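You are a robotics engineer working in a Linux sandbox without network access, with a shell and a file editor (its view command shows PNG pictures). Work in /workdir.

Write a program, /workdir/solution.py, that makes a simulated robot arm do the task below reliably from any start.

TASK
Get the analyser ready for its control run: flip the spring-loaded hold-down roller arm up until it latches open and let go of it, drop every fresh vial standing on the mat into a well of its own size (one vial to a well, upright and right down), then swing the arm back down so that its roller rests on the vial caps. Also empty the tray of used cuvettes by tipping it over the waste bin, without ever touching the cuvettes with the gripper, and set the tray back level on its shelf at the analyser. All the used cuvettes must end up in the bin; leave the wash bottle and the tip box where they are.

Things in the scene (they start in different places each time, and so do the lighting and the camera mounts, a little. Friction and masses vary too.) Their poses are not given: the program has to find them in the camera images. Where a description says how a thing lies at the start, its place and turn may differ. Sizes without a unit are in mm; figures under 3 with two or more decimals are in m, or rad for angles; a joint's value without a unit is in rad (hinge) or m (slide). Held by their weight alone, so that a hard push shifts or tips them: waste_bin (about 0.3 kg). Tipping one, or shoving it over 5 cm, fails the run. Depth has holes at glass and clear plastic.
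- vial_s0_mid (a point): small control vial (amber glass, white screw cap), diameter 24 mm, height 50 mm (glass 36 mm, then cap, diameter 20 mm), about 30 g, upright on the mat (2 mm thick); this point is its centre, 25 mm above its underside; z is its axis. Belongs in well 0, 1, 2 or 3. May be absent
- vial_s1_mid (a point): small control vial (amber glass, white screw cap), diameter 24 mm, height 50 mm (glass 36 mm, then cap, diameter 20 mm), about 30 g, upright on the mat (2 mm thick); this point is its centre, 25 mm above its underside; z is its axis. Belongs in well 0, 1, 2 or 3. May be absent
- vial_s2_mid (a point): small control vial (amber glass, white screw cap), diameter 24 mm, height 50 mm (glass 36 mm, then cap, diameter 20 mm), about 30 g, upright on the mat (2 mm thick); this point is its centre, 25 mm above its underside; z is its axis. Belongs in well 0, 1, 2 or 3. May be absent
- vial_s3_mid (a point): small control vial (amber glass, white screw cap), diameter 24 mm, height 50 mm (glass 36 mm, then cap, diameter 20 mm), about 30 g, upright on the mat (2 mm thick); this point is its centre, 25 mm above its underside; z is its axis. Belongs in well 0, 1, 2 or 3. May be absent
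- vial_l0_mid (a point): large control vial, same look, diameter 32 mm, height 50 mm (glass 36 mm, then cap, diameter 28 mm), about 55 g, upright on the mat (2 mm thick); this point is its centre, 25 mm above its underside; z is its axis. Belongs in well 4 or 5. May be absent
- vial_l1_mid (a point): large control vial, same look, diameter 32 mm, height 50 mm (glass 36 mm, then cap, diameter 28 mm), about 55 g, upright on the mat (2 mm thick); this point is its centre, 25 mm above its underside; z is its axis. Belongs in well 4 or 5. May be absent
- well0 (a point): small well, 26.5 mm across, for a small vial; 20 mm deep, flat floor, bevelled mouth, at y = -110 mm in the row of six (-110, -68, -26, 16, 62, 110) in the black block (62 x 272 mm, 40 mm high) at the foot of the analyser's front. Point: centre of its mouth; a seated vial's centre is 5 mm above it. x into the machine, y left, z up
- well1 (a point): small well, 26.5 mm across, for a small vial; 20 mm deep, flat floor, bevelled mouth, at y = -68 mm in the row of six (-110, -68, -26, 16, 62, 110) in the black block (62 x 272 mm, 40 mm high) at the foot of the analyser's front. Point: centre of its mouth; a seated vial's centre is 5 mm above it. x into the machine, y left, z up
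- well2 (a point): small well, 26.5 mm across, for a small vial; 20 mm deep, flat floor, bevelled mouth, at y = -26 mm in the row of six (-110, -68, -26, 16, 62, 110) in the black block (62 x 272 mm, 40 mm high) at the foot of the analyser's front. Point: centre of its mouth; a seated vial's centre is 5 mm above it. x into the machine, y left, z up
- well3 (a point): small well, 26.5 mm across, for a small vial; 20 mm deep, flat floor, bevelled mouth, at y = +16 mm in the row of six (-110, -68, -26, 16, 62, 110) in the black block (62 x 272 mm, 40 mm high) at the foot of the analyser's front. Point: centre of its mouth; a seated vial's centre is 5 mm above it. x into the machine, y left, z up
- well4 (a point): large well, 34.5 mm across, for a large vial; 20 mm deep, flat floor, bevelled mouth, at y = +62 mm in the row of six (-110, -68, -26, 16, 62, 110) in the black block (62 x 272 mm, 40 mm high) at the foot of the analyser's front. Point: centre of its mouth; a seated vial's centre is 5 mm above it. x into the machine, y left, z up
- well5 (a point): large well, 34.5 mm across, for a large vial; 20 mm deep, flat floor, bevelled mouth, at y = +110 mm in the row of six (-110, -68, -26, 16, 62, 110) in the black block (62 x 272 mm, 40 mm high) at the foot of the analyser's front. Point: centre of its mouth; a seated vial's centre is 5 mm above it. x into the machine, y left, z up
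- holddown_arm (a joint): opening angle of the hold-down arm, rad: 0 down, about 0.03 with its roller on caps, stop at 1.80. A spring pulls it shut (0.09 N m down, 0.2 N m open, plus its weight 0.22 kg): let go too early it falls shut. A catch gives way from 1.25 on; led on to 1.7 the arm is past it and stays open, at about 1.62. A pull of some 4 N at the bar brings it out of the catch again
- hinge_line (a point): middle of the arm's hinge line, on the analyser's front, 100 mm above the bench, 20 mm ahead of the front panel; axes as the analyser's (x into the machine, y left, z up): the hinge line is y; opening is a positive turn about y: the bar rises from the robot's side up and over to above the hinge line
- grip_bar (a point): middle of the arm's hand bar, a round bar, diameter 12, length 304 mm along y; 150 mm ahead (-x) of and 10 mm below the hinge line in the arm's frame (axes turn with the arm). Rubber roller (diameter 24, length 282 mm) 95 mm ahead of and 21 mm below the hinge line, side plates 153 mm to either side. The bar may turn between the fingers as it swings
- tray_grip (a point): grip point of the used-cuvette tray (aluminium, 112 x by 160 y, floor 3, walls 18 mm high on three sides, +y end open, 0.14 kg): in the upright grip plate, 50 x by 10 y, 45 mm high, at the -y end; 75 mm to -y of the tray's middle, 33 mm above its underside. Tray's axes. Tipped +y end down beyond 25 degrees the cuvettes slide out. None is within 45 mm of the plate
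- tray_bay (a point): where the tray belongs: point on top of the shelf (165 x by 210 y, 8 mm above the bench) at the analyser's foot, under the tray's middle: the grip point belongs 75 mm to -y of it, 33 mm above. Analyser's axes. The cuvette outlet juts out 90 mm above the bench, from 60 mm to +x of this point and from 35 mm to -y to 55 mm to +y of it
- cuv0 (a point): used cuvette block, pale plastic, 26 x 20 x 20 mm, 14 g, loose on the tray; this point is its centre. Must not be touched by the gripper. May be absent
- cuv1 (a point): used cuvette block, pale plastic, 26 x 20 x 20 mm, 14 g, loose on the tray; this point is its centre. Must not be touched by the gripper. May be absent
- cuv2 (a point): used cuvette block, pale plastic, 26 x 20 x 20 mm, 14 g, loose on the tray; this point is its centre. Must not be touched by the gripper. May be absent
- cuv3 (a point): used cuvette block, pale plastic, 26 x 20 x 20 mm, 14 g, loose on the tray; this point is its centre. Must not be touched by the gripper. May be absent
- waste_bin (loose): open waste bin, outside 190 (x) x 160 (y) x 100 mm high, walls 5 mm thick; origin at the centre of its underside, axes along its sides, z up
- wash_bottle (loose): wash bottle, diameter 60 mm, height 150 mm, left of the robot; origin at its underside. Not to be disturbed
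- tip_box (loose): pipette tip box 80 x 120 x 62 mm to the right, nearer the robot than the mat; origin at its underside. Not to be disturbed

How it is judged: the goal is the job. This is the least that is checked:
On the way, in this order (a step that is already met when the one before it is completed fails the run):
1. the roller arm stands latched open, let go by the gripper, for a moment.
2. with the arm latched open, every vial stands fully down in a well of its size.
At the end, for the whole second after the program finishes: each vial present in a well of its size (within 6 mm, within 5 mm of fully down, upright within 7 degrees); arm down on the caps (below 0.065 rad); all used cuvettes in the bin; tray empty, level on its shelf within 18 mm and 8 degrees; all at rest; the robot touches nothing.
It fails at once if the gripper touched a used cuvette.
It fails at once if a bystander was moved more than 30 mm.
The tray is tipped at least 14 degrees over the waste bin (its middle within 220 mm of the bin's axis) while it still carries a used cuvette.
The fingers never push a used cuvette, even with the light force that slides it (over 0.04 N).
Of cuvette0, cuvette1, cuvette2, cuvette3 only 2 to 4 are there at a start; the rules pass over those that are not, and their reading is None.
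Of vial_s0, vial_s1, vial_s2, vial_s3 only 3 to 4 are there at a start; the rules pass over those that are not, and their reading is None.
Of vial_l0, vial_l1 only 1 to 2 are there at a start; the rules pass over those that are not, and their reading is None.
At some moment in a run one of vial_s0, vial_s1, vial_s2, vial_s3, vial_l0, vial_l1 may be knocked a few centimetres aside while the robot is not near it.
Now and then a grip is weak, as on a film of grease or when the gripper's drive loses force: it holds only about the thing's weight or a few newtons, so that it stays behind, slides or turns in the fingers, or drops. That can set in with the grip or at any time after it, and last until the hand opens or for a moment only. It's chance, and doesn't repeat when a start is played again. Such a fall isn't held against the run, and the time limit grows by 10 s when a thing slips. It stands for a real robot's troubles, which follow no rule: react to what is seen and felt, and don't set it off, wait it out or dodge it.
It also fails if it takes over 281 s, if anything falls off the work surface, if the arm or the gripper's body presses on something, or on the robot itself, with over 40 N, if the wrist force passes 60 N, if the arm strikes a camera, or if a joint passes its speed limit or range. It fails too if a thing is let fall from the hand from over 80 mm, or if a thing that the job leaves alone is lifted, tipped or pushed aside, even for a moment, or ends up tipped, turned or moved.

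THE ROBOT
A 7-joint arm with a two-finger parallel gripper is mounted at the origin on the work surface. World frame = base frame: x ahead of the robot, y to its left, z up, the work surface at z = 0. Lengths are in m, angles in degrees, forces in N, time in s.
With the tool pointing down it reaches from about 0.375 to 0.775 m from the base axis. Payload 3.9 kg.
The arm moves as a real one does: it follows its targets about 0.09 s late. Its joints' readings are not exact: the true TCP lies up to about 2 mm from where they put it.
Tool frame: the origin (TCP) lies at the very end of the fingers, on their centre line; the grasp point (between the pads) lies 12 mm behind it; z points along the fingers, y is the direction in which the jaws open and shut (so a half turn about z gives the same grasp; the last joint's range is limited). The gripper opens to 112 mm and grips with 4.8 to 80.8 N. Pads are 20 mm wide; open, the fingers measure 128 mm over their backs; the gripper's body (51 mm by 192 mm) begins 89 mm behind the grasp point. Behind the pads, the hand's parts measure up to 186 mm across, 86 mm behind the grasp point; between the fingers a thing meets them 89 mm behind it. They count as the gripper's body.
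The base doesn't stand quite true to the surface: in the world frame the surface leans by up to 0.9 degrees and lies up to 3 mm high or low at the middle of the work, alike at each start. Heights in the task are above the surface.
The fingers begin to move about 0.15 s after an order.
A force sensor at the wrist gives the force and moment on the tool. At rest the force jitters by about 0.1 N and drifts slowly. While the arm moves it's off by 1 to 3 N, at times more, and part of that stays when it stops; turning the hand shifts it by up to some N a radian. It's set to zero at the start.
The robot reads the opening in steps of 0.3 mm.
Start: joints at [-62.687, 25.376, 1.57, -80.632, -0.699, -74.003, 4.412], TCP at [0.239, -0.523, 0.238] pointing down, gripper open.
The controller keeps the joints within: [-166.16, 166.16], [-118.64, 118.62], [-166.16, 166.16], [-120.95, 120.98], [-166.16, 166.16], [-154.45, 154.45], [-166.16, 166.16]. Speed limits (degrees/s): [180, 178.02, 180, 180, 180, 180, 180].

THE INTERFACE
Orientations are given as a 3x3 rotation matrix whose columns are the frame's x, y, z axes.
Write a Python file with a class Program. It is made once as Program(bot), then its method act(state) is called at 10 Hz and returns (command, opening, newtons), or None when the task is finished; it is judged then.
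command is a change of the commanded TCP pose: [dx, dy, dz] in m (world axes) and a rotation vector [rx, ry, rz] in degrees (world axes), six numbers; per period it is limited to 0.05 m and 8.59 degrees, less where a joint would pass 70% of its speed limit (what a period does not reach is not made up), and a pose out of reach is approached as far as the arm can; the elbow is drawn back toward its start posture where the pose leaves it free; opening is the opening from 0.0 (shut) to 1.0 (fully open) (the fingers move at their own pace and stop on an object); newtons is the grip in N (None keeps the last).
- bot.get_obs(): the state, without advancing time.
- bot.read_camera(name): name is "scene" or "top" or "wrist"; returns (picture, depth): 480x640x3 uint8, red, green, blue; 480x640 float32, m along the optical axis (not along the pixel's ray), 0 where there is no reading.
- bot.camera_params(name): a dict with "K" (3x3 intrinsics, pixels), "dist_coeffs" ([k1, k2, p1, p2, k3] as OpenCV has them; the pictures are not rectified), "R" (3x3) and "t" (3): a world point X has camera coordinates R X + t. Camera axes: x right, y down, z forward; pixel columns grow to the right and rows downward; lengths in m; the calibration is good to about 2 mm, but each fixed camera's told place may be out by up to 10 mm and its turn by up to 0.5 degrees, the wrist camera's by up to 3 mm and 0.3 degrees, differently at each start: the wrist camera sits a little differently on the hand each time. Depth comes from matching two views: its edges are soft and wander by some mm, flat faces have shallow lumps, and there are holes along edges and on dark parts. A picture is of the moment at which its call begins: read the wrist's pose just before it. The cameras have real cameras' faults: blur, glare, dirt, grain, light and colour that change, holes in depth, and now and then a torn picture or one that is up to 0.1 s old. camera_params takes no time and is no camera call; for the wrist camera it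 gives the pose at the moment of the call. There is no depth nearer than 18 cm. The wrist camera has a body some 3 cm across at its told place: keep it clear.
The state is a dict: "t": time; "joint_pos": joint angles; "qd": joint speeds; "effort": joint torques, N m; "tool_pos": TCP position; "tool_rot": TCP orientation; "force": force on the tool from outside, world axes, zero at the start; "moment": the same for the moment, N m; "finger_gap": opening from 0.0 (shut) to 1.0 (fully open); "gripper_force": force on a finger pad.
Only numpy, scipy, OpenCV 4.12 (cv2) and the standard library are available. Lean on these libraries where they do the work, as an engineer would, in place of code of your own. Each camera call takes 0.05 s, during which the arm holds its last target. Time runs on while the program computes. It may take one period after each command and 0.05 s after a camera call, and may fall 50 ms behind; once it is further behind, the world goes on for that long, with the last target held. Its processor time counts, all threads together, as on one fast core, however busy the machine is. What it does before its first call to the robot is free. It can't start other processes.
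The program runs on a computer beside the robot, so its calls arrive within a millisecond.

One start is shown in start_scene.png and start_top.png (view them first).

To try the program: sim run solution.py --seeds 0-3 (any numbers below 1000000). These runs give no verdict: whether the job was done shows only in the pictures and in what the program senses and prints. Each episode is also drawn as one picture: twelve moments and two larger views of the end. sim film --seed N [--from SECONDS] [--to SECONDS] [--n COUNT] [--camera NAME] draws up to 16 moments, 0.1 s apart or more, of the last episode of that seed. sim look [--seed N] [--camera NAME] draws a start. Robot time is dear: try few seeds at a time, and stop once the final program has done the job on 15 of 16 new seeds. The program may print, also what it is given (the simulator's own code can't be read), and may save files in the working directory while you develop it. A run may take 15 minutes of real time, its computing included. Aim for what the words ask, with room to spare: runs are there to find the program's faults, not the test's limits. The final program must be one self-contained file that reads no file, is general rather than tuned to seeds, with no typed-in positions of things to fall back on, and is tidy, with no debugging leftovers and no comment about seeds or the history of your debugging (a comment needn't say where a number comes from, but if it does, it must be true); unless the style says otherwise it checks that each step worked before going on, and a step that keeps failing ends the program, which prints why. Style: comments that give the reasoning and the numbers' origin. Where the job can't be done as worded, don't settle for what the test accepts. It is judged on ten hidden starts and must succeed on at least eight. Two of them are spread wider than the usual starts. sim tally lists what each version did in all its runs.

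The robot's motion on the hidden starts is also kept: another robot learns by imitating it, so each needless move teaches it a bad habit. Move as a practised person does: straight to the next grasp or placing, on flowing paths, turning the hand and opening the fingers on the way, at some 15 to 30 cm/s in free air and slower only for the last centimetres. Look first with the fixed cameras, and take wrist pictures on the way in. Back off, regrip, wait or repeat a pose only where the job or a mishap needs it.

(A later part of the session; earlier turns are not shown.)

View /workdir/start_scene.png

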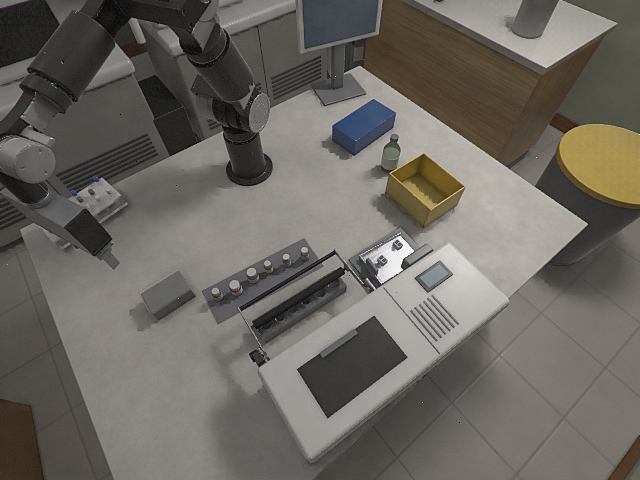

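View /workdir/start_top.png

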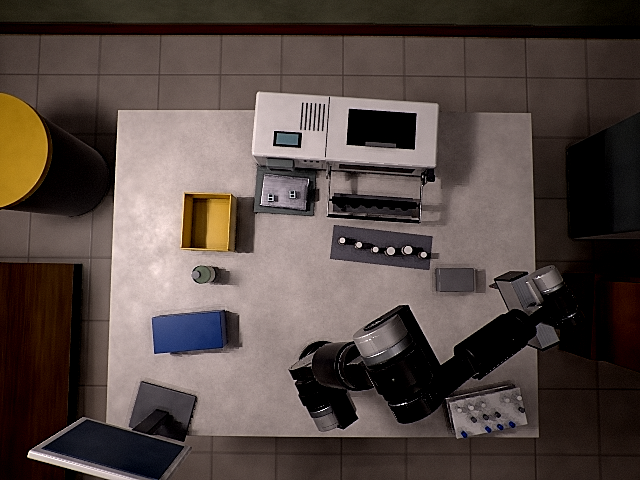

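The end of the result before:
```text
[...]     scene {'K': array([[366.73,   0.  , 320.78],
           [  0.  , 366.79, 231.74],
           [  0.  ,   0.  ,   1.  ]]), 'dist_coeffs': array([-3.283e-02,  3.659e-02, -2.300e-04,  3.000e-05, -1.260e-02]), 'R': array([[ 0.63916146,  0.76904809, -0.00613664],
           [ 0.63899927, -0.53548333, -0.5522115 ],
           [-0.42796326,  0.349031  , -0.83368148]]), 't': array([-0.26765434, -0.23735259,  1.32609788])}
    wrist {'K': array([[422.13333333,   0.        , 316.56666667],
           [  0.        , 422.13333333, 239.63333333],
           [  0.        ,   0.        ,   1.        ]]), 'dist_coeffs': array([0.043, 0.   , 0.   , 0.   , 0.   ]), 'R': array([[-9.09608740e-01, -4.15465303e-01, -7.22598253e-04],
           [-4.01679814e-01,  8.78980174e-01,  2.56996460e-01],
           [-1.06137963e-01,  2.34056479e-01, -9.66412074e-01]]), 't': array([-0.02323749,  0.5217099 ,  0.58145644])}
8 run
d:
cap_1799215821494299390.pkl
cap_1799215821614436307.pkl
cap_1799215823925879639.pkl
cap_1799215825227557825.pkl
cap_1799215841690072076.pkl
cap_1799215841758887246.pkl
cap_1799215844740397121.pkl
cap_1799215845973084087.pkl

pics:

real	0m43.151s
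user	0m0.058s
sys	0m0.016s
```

```bash
cd /workdir/d; mv cap_1799215825227557825.pkl c0.pkl; mv cap_1799215821614436307.pkl c1.pkl; mv cap_1799215821494299390.pkl c2.pkl; mv cap_1799215823925879639.pkl c3.pkl; mv cap_1799215841690072076.pkl c4.pkl; mv cap_1799215841758887246.pkl c5.pkl; mv cap_1799215844740397121.pkl c6.pkl; mv cap_1799215845973084087.pkl c7.pkl; cd ..
cat > v.py <<'E'
import pickle,cv2,numpy as np
C=[pickle.load(open(f'd/c{i}.pkl','rb')) for i in range(8)]
ims=[cv2.resize(c['top'][0][0][60:330,130:530,::-1],None,fx=2,fy=2,interpolation=cv2.INTER_CUBIC) for c in C]
cv2.imwrite('a.png',np.vstack([np.hstack(ims[0:2]),np.hstack(ims[2:4])]))
cv2.imwrite('b.png',np.vstack([np.hstack(ims[4:6]),np.hstack(ims[6:8])]))
c=C[0]
cv2.imwrite('c.png',np.hstack([c['wrist'][0][0][:,:,::-1],cv2.applyColorMap(np.clip(c['wrist'][0][1]*500,0,255).astype('u1'),cv2.COLORMAP_TURBO)]))
st=c['st'];p=c['wrist_p']
print(st['tool_rot'].T@(-p['R'].T@p['t']-st['tool_pos']), st['tool_rot'].T@p['R'].T)
for n in('top','scene'):print(-c[n+'_p']['R'].T@c[n+'_p']['t'])
E
python3 v.py
```

View /workdir/a.png

View /workdir/b.png

View /workdir/c.png

```text
[ 0.07873049  0.02318815 -0.19011066] [[ 5.69600162e-04 -9.66773390e-01 -2.55634286e-01]
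 [ 9.99999624e-01  7.17735779e-04 -4.86194187e-04]
 [ 6.53517476e-04 -2.55633913e-01  9.66773435e-01]]
[ 0.32490119 -0.01918857  1.49125668]
[ 0.89675118 -0.370523    1.01453388]
```

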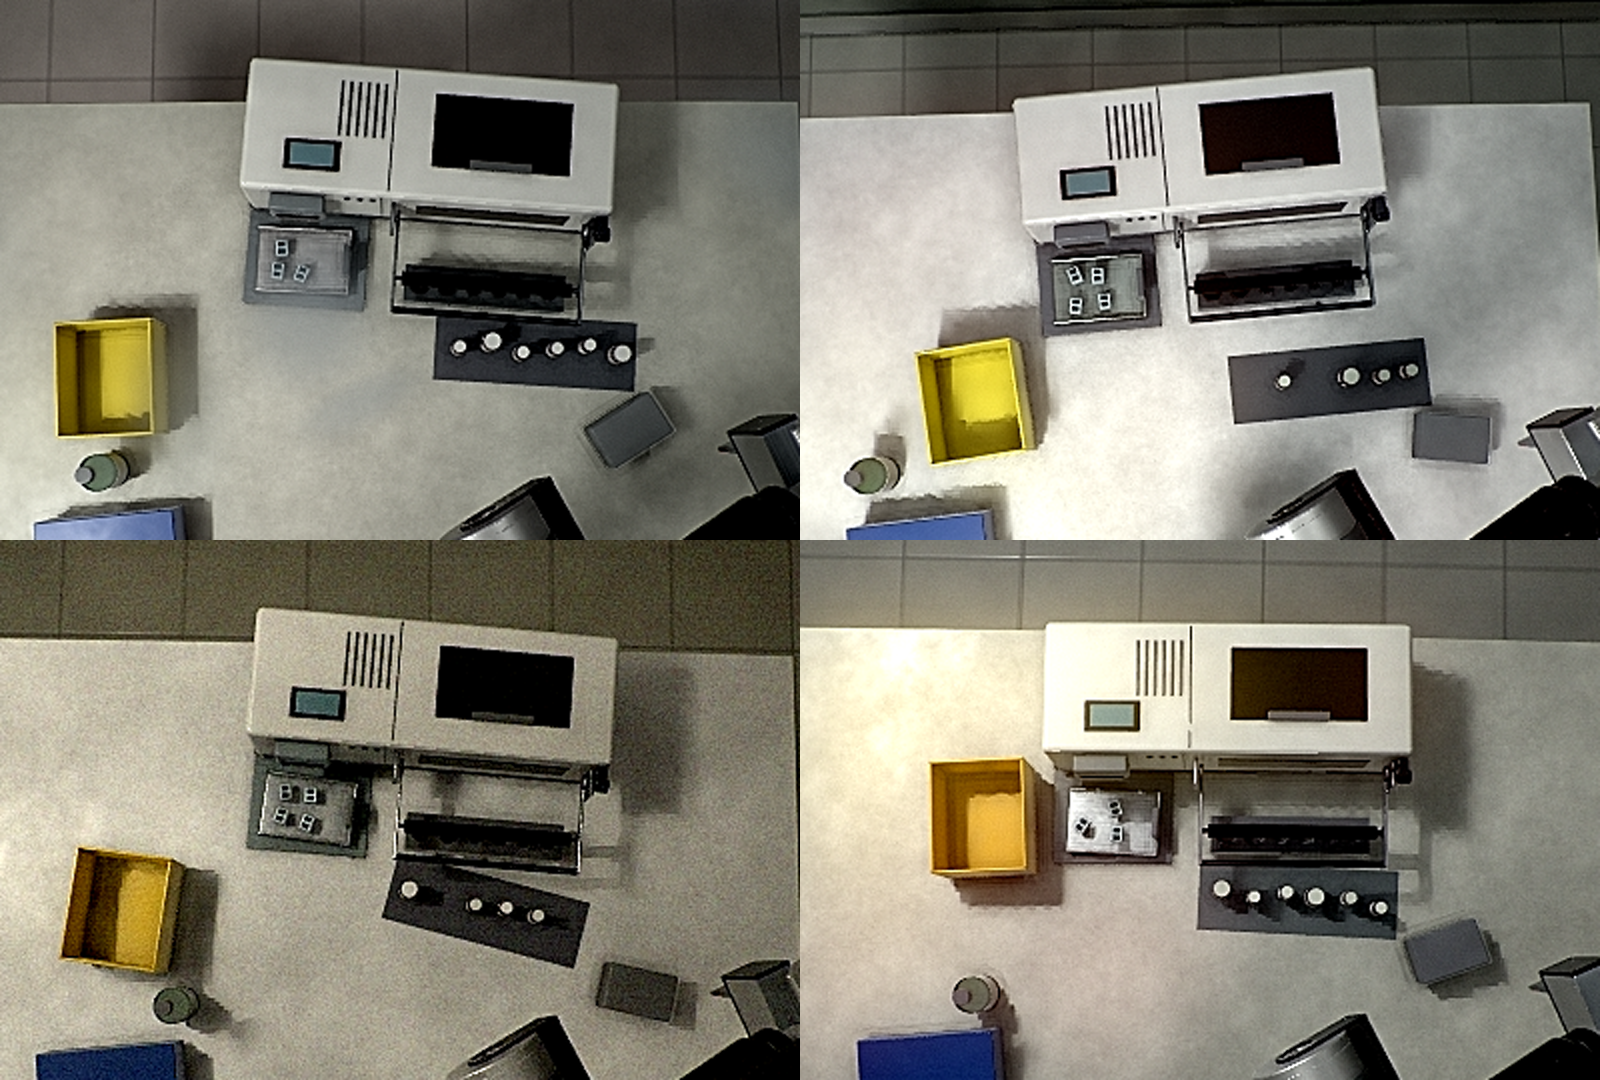

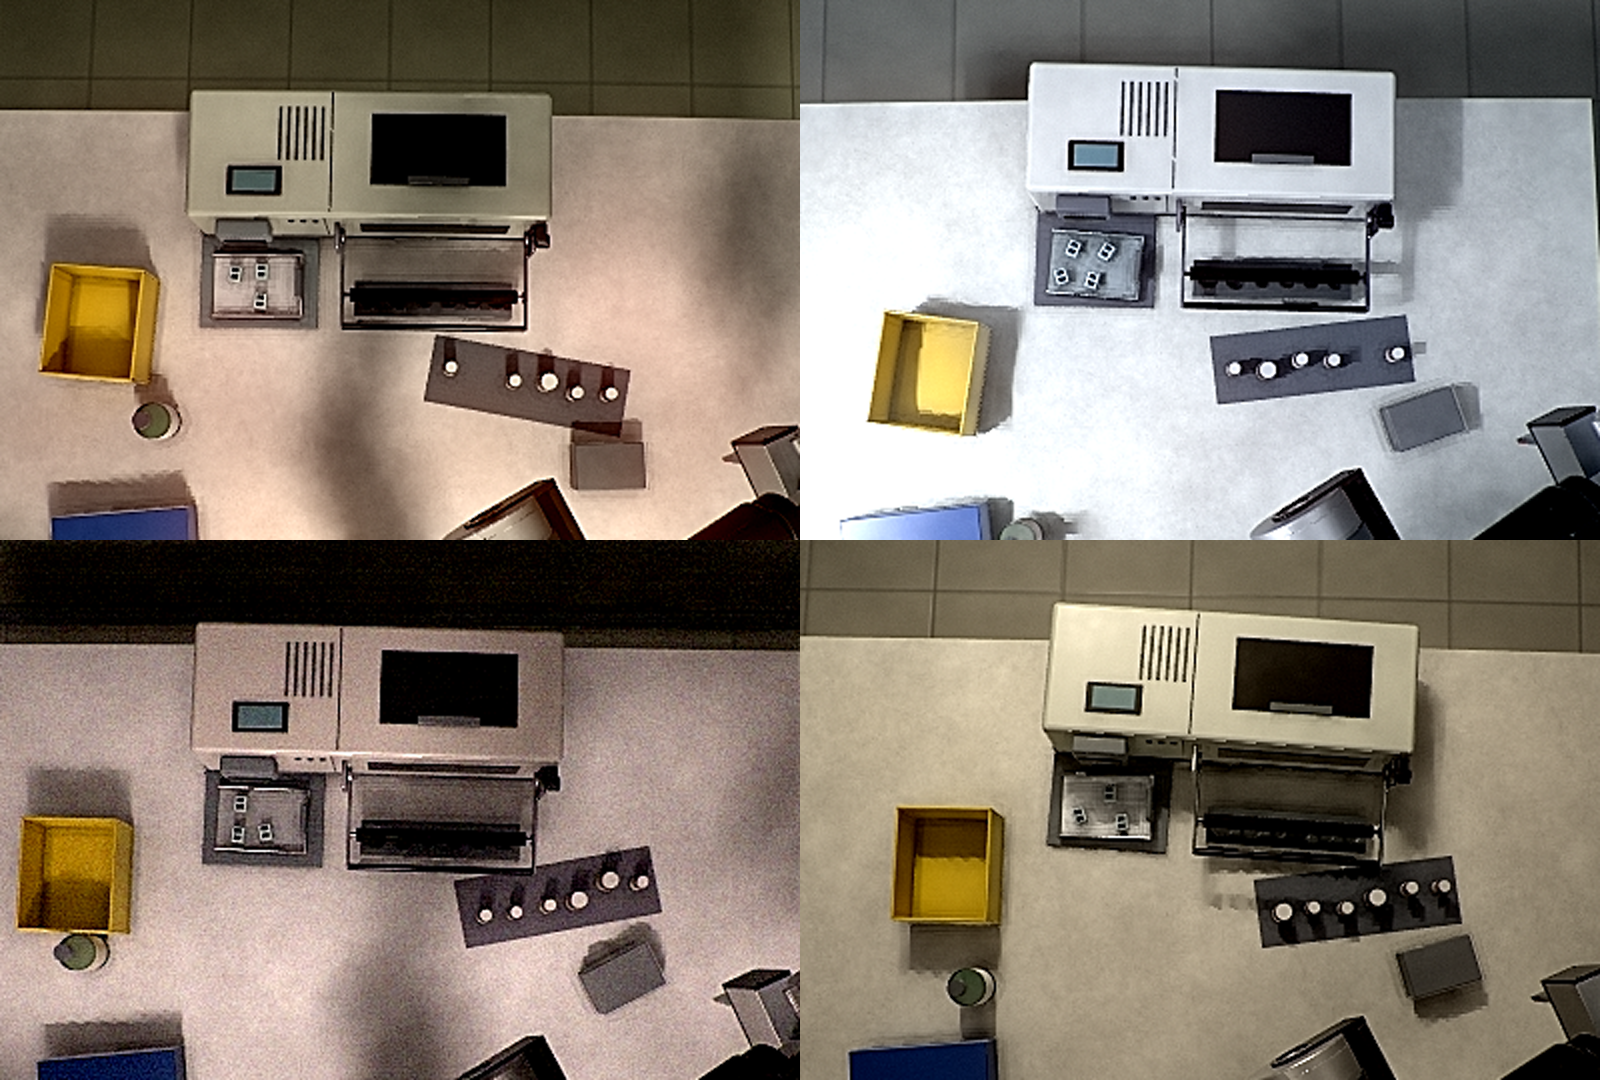

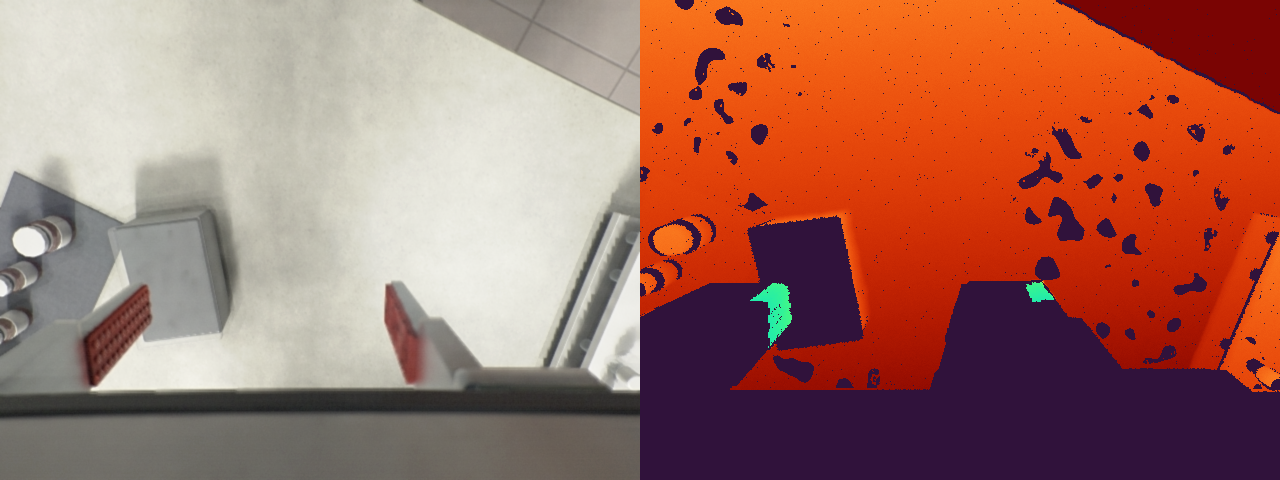

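```bash
cd /workdir; cat > u.py <<'E'
import pickle,cv2,numpy as np
def rays(p):
    u,v=np.meshgrid(np.arange(640.),np.arange(480.))
    n=cv2.undistortPoints(np.stack([u,v],-1).reshape(-1,1,2),p['K'],p['dist_coeffs']).reshape(480,640,2)
    return np.dstack([n,np.ones((480,640))])
def cloud(d,p):
    X=(rays(p)*d[...,None]-p['t'])@p['R']; X[d<=0]=np.nan; return X
def hmap(X,x0=.2,x1=1.0,y0=-.5,y1=.7,r=.004):
    P=X.reshape(-1,3);P=P[np.isfinite(P[:,0])]
    H=np.full((int((x1-x0)/r),int((y1-y0)/r)),-1.)
    i=((x1-P[:,0])/r).astype(int);j=((y1-P[:,1])/r).astype(int)
    k=(i>=0)&(i<H.shape[0])&(j>=0)&(j<H.shape[1])
    np.maximum.at(H,(i[k],j[k]),P[k,2]);return H
def col(H,lo=-.02,hi=.3):
    c=cv2.applyColorMap(np.clip((np.nan_to_num(H,nan=-1)-lo)/(hi-lo)*255,0,255).astype('u1'),cv2.COLORMAP_TURBO);c[~(H>-.5)]=0;return c
E
cat > v.py <<'E'
from u import *
C=[pickle.load(open(f'd/c{i}.pkl','rb')) for i in range(8)]
rows=[]
for c in (C[0],C[6]):
  r=[]
  for n in('top','scene'):
    X=cloud(c[n][0][1],c[n+'_p'])
    r.append(cv2.resize(col(hmap(X)),None,fx=3,fy=3,interpolation=0))
  rows.append(np.hstack(r))
cv2.imwrite('a.png',np.vstack(rows))
c=C[3]
cv2.imwrite('b.png',cv2.resize(c['scene'][0][0][130:470,130:530,::-1],None,fx=3.5,fy=3.5,interpolation=cv2.INTER_CUBIC))
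E
python3 v.py; sim look --seed 3 --camera side; sim look --seed 3
```

View /workdir/a.png

View /workdir/b.png

```text
picture: /workdir/pics/look_2.png
refused: cameras: scene, top, wrist
```

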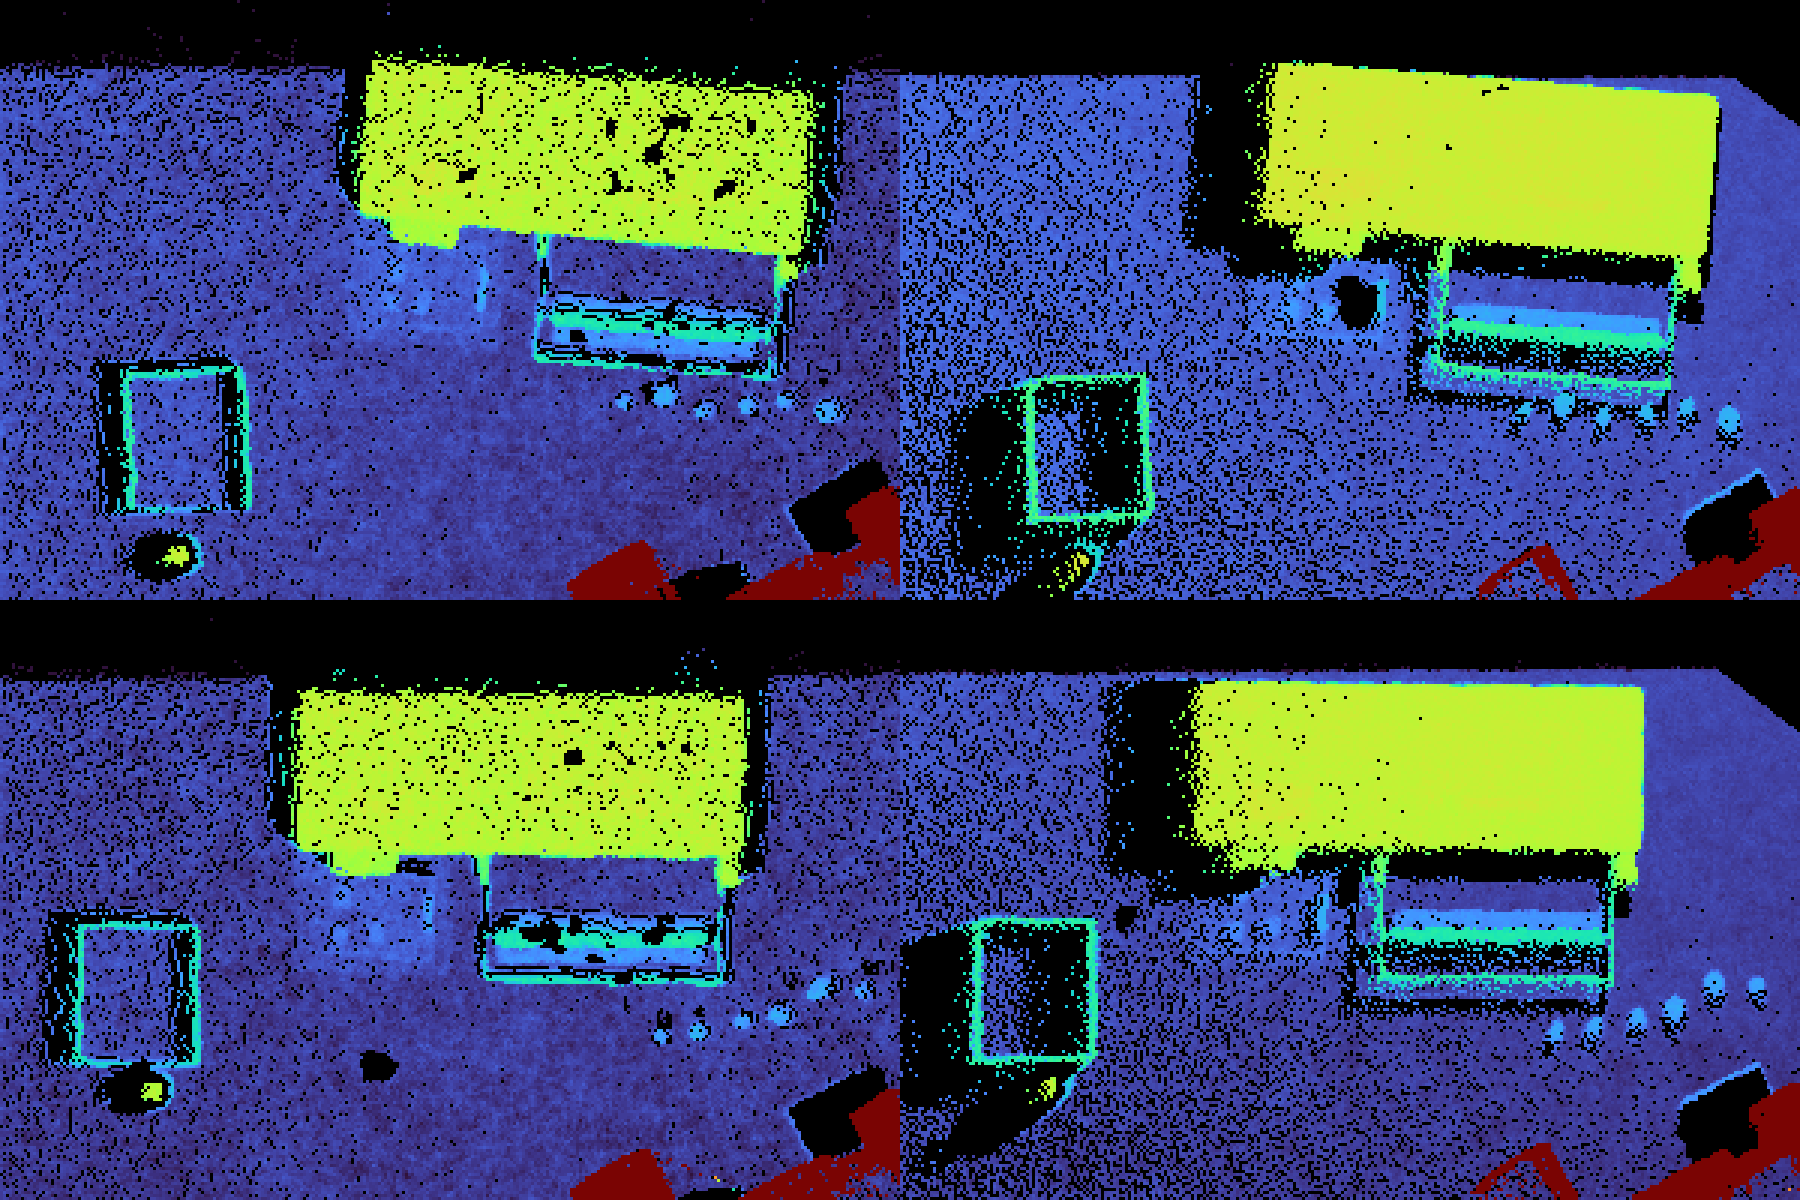

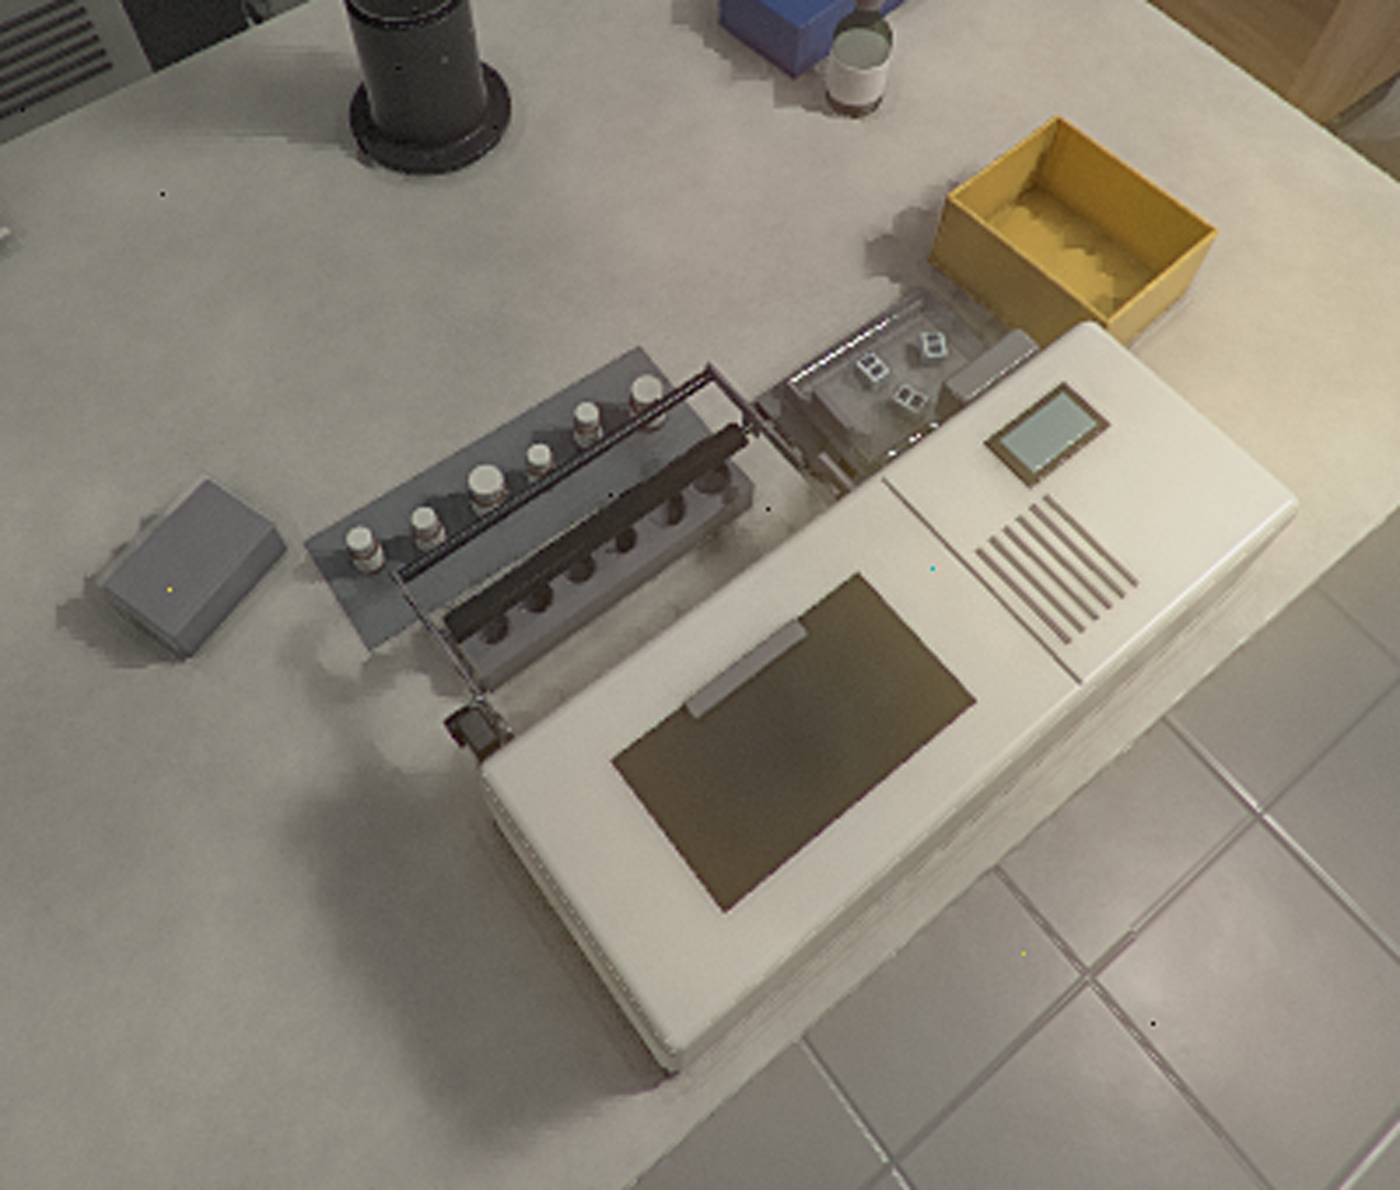

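```bash
cd /workdir; cat > v.py <<'E'
from u import *
from scipy import ndimage as ni
C=[pickle.load(open(f'd/c{i}.pkl','rb')) for i in range(8)]
acc=[];orth={}
for c in C:
  for n in ('top','scene'):
    p=c[n+'_p'];X=cloud(c[n][0][1],p)
    k=(abs(X[...,2])<.02)&(X[...,0]>.2)&(X[...,0]<.85)&(abs(X[...,1])<.6)
    P=X[k];
    for tol in(.02,.008,.005):
        A=np.c_[P[:,:2],np.ones(len(P))];w=np.linalg.lstsq(A,P[:,2],rcond=None)[0];P=P[abs(A@w-P[:,2])<tol]
    h=X[...,2]-X[...,0]*w[0]-X[...,1]*w[1]-w[2]
    m=(abs(h-.165)<.02)&(X[...,0]>.5)
    m=cv2.morphologyEx(m.astype('u1'),cv2.MORPH_OPEN,np.ones((3,3)))
    l,_=ni.label(m);m=l==np.argmax(np.bincount(l.ravel())[1:])+1
    r=cv2.minAreaRect(X[m][:,:2].astype('f4'))
    print(n,w.round(4),np.median(h[m]).round(4),np.round(r[0],3),np.round(r[1],3),round(r[2],1), np.std(h[m]).round(4))
    a=np.radians((r[2]+45)%90-45);R=np.array([[np.cos(a),-np.sin(a)],[np.sin(a),np.cos(a)]])
    Q=np.dstack([(X[...,:2]-r[0])@R,h])
    if n=='top':acc.append(Q)
Q=np.vstack(acc).reshape(-1,3);Q=Q[np.isfinite(Q[:,0])]
from scipy.stats import binned_statistic_2d as b2
H=b2(-Q[:,0],-Q[:,1],Q[:,2],'median',[np.arange(-.15,.35,.003),np.arange(-.35,.35,.003)])[0]
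cv2.imwrite('a.png',cv2.resize(col(H,-.01,.2),None,fx=6,fy=6,interpolation=0))
E
python3 v.py
```

View /workdir/a.png

```text
top [ 0.0073  0.009  -0.0029] 0.1504 [0.799 0.004] [0.408 0.209] 85.3 0.0033
scene [0.0013 0.0128 0.0086] 0.1507 [ 0.786 -0.085] [0.593 0.216] 85.3 0.0025
top [ 0.0053  0.0157 -0.0036] 0.1508 [ 0.774 -0.019] [0.21  0.575] 4.3 0.0034
scene [ 0.0086  0.0123 -0.0123] 0.1508 [ 0.787 -0.032] [0.215 0.595] 4.2 0.0024
top [0.0117 0.0083 0.0027] 0.1511 [ 0.784 -0.076] [0.589 0.211] 86.7 0.0036
scene [ 0.0079  0.016  -0.0079] 0.1506 [ 0.778 -0.073] [0.595 0.216] 86.5 0.0025
top [ 0.0082  0.0014 -0.0003] 0.1507 [ 0.755 -0.048] [0.209 0.587] 0.3 0.0035
scene [ 0.0096  0.0046 -0.0101] 0.1503 [ 0.759 -0.04 ] [0.215 0.594] 1.0 0.0025
top [ 0.0062  0.0087 -0.0126] 0.1508 [ 0.766 -0.098] [0.313 0.203] 89.8 0.0033
scene [0.0033 0.0086 0.006 ] 0.1501 [0.771 0.042] [0.214 0.589] 0.4 0.0024
top [ 0.0072  0.0082 -0.0087] 0.151 [ 0.788 -0.052] [0.586 0.209] 87.8 0.0035
scene [0.0039 0.0041 0.0008] 0.15 [ 0.795 -0.055] [0.592 0.212] 88.4 0.0024
top [ 0.0102  0.0015 -0.0059] 0.1508 [0.766 0.005] [0.589 0.211] 89.2 0.0034
scene [ 0.0112  0.0083 -0.0046] 0.1506 [0.776 0.009] [0.595 0.216] 89.4 0.0026
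top [ 0.0154  0.0067 -0.0066] 0.1505 [ 0.785 -0.047] [0.584 0.206] 87.8 0.0034
scene [ 0.0033  0.0099 -0.002 ] 0.1504 [ 0.785 -0.045] [0.594 0.214] 87.3 0.0024
```

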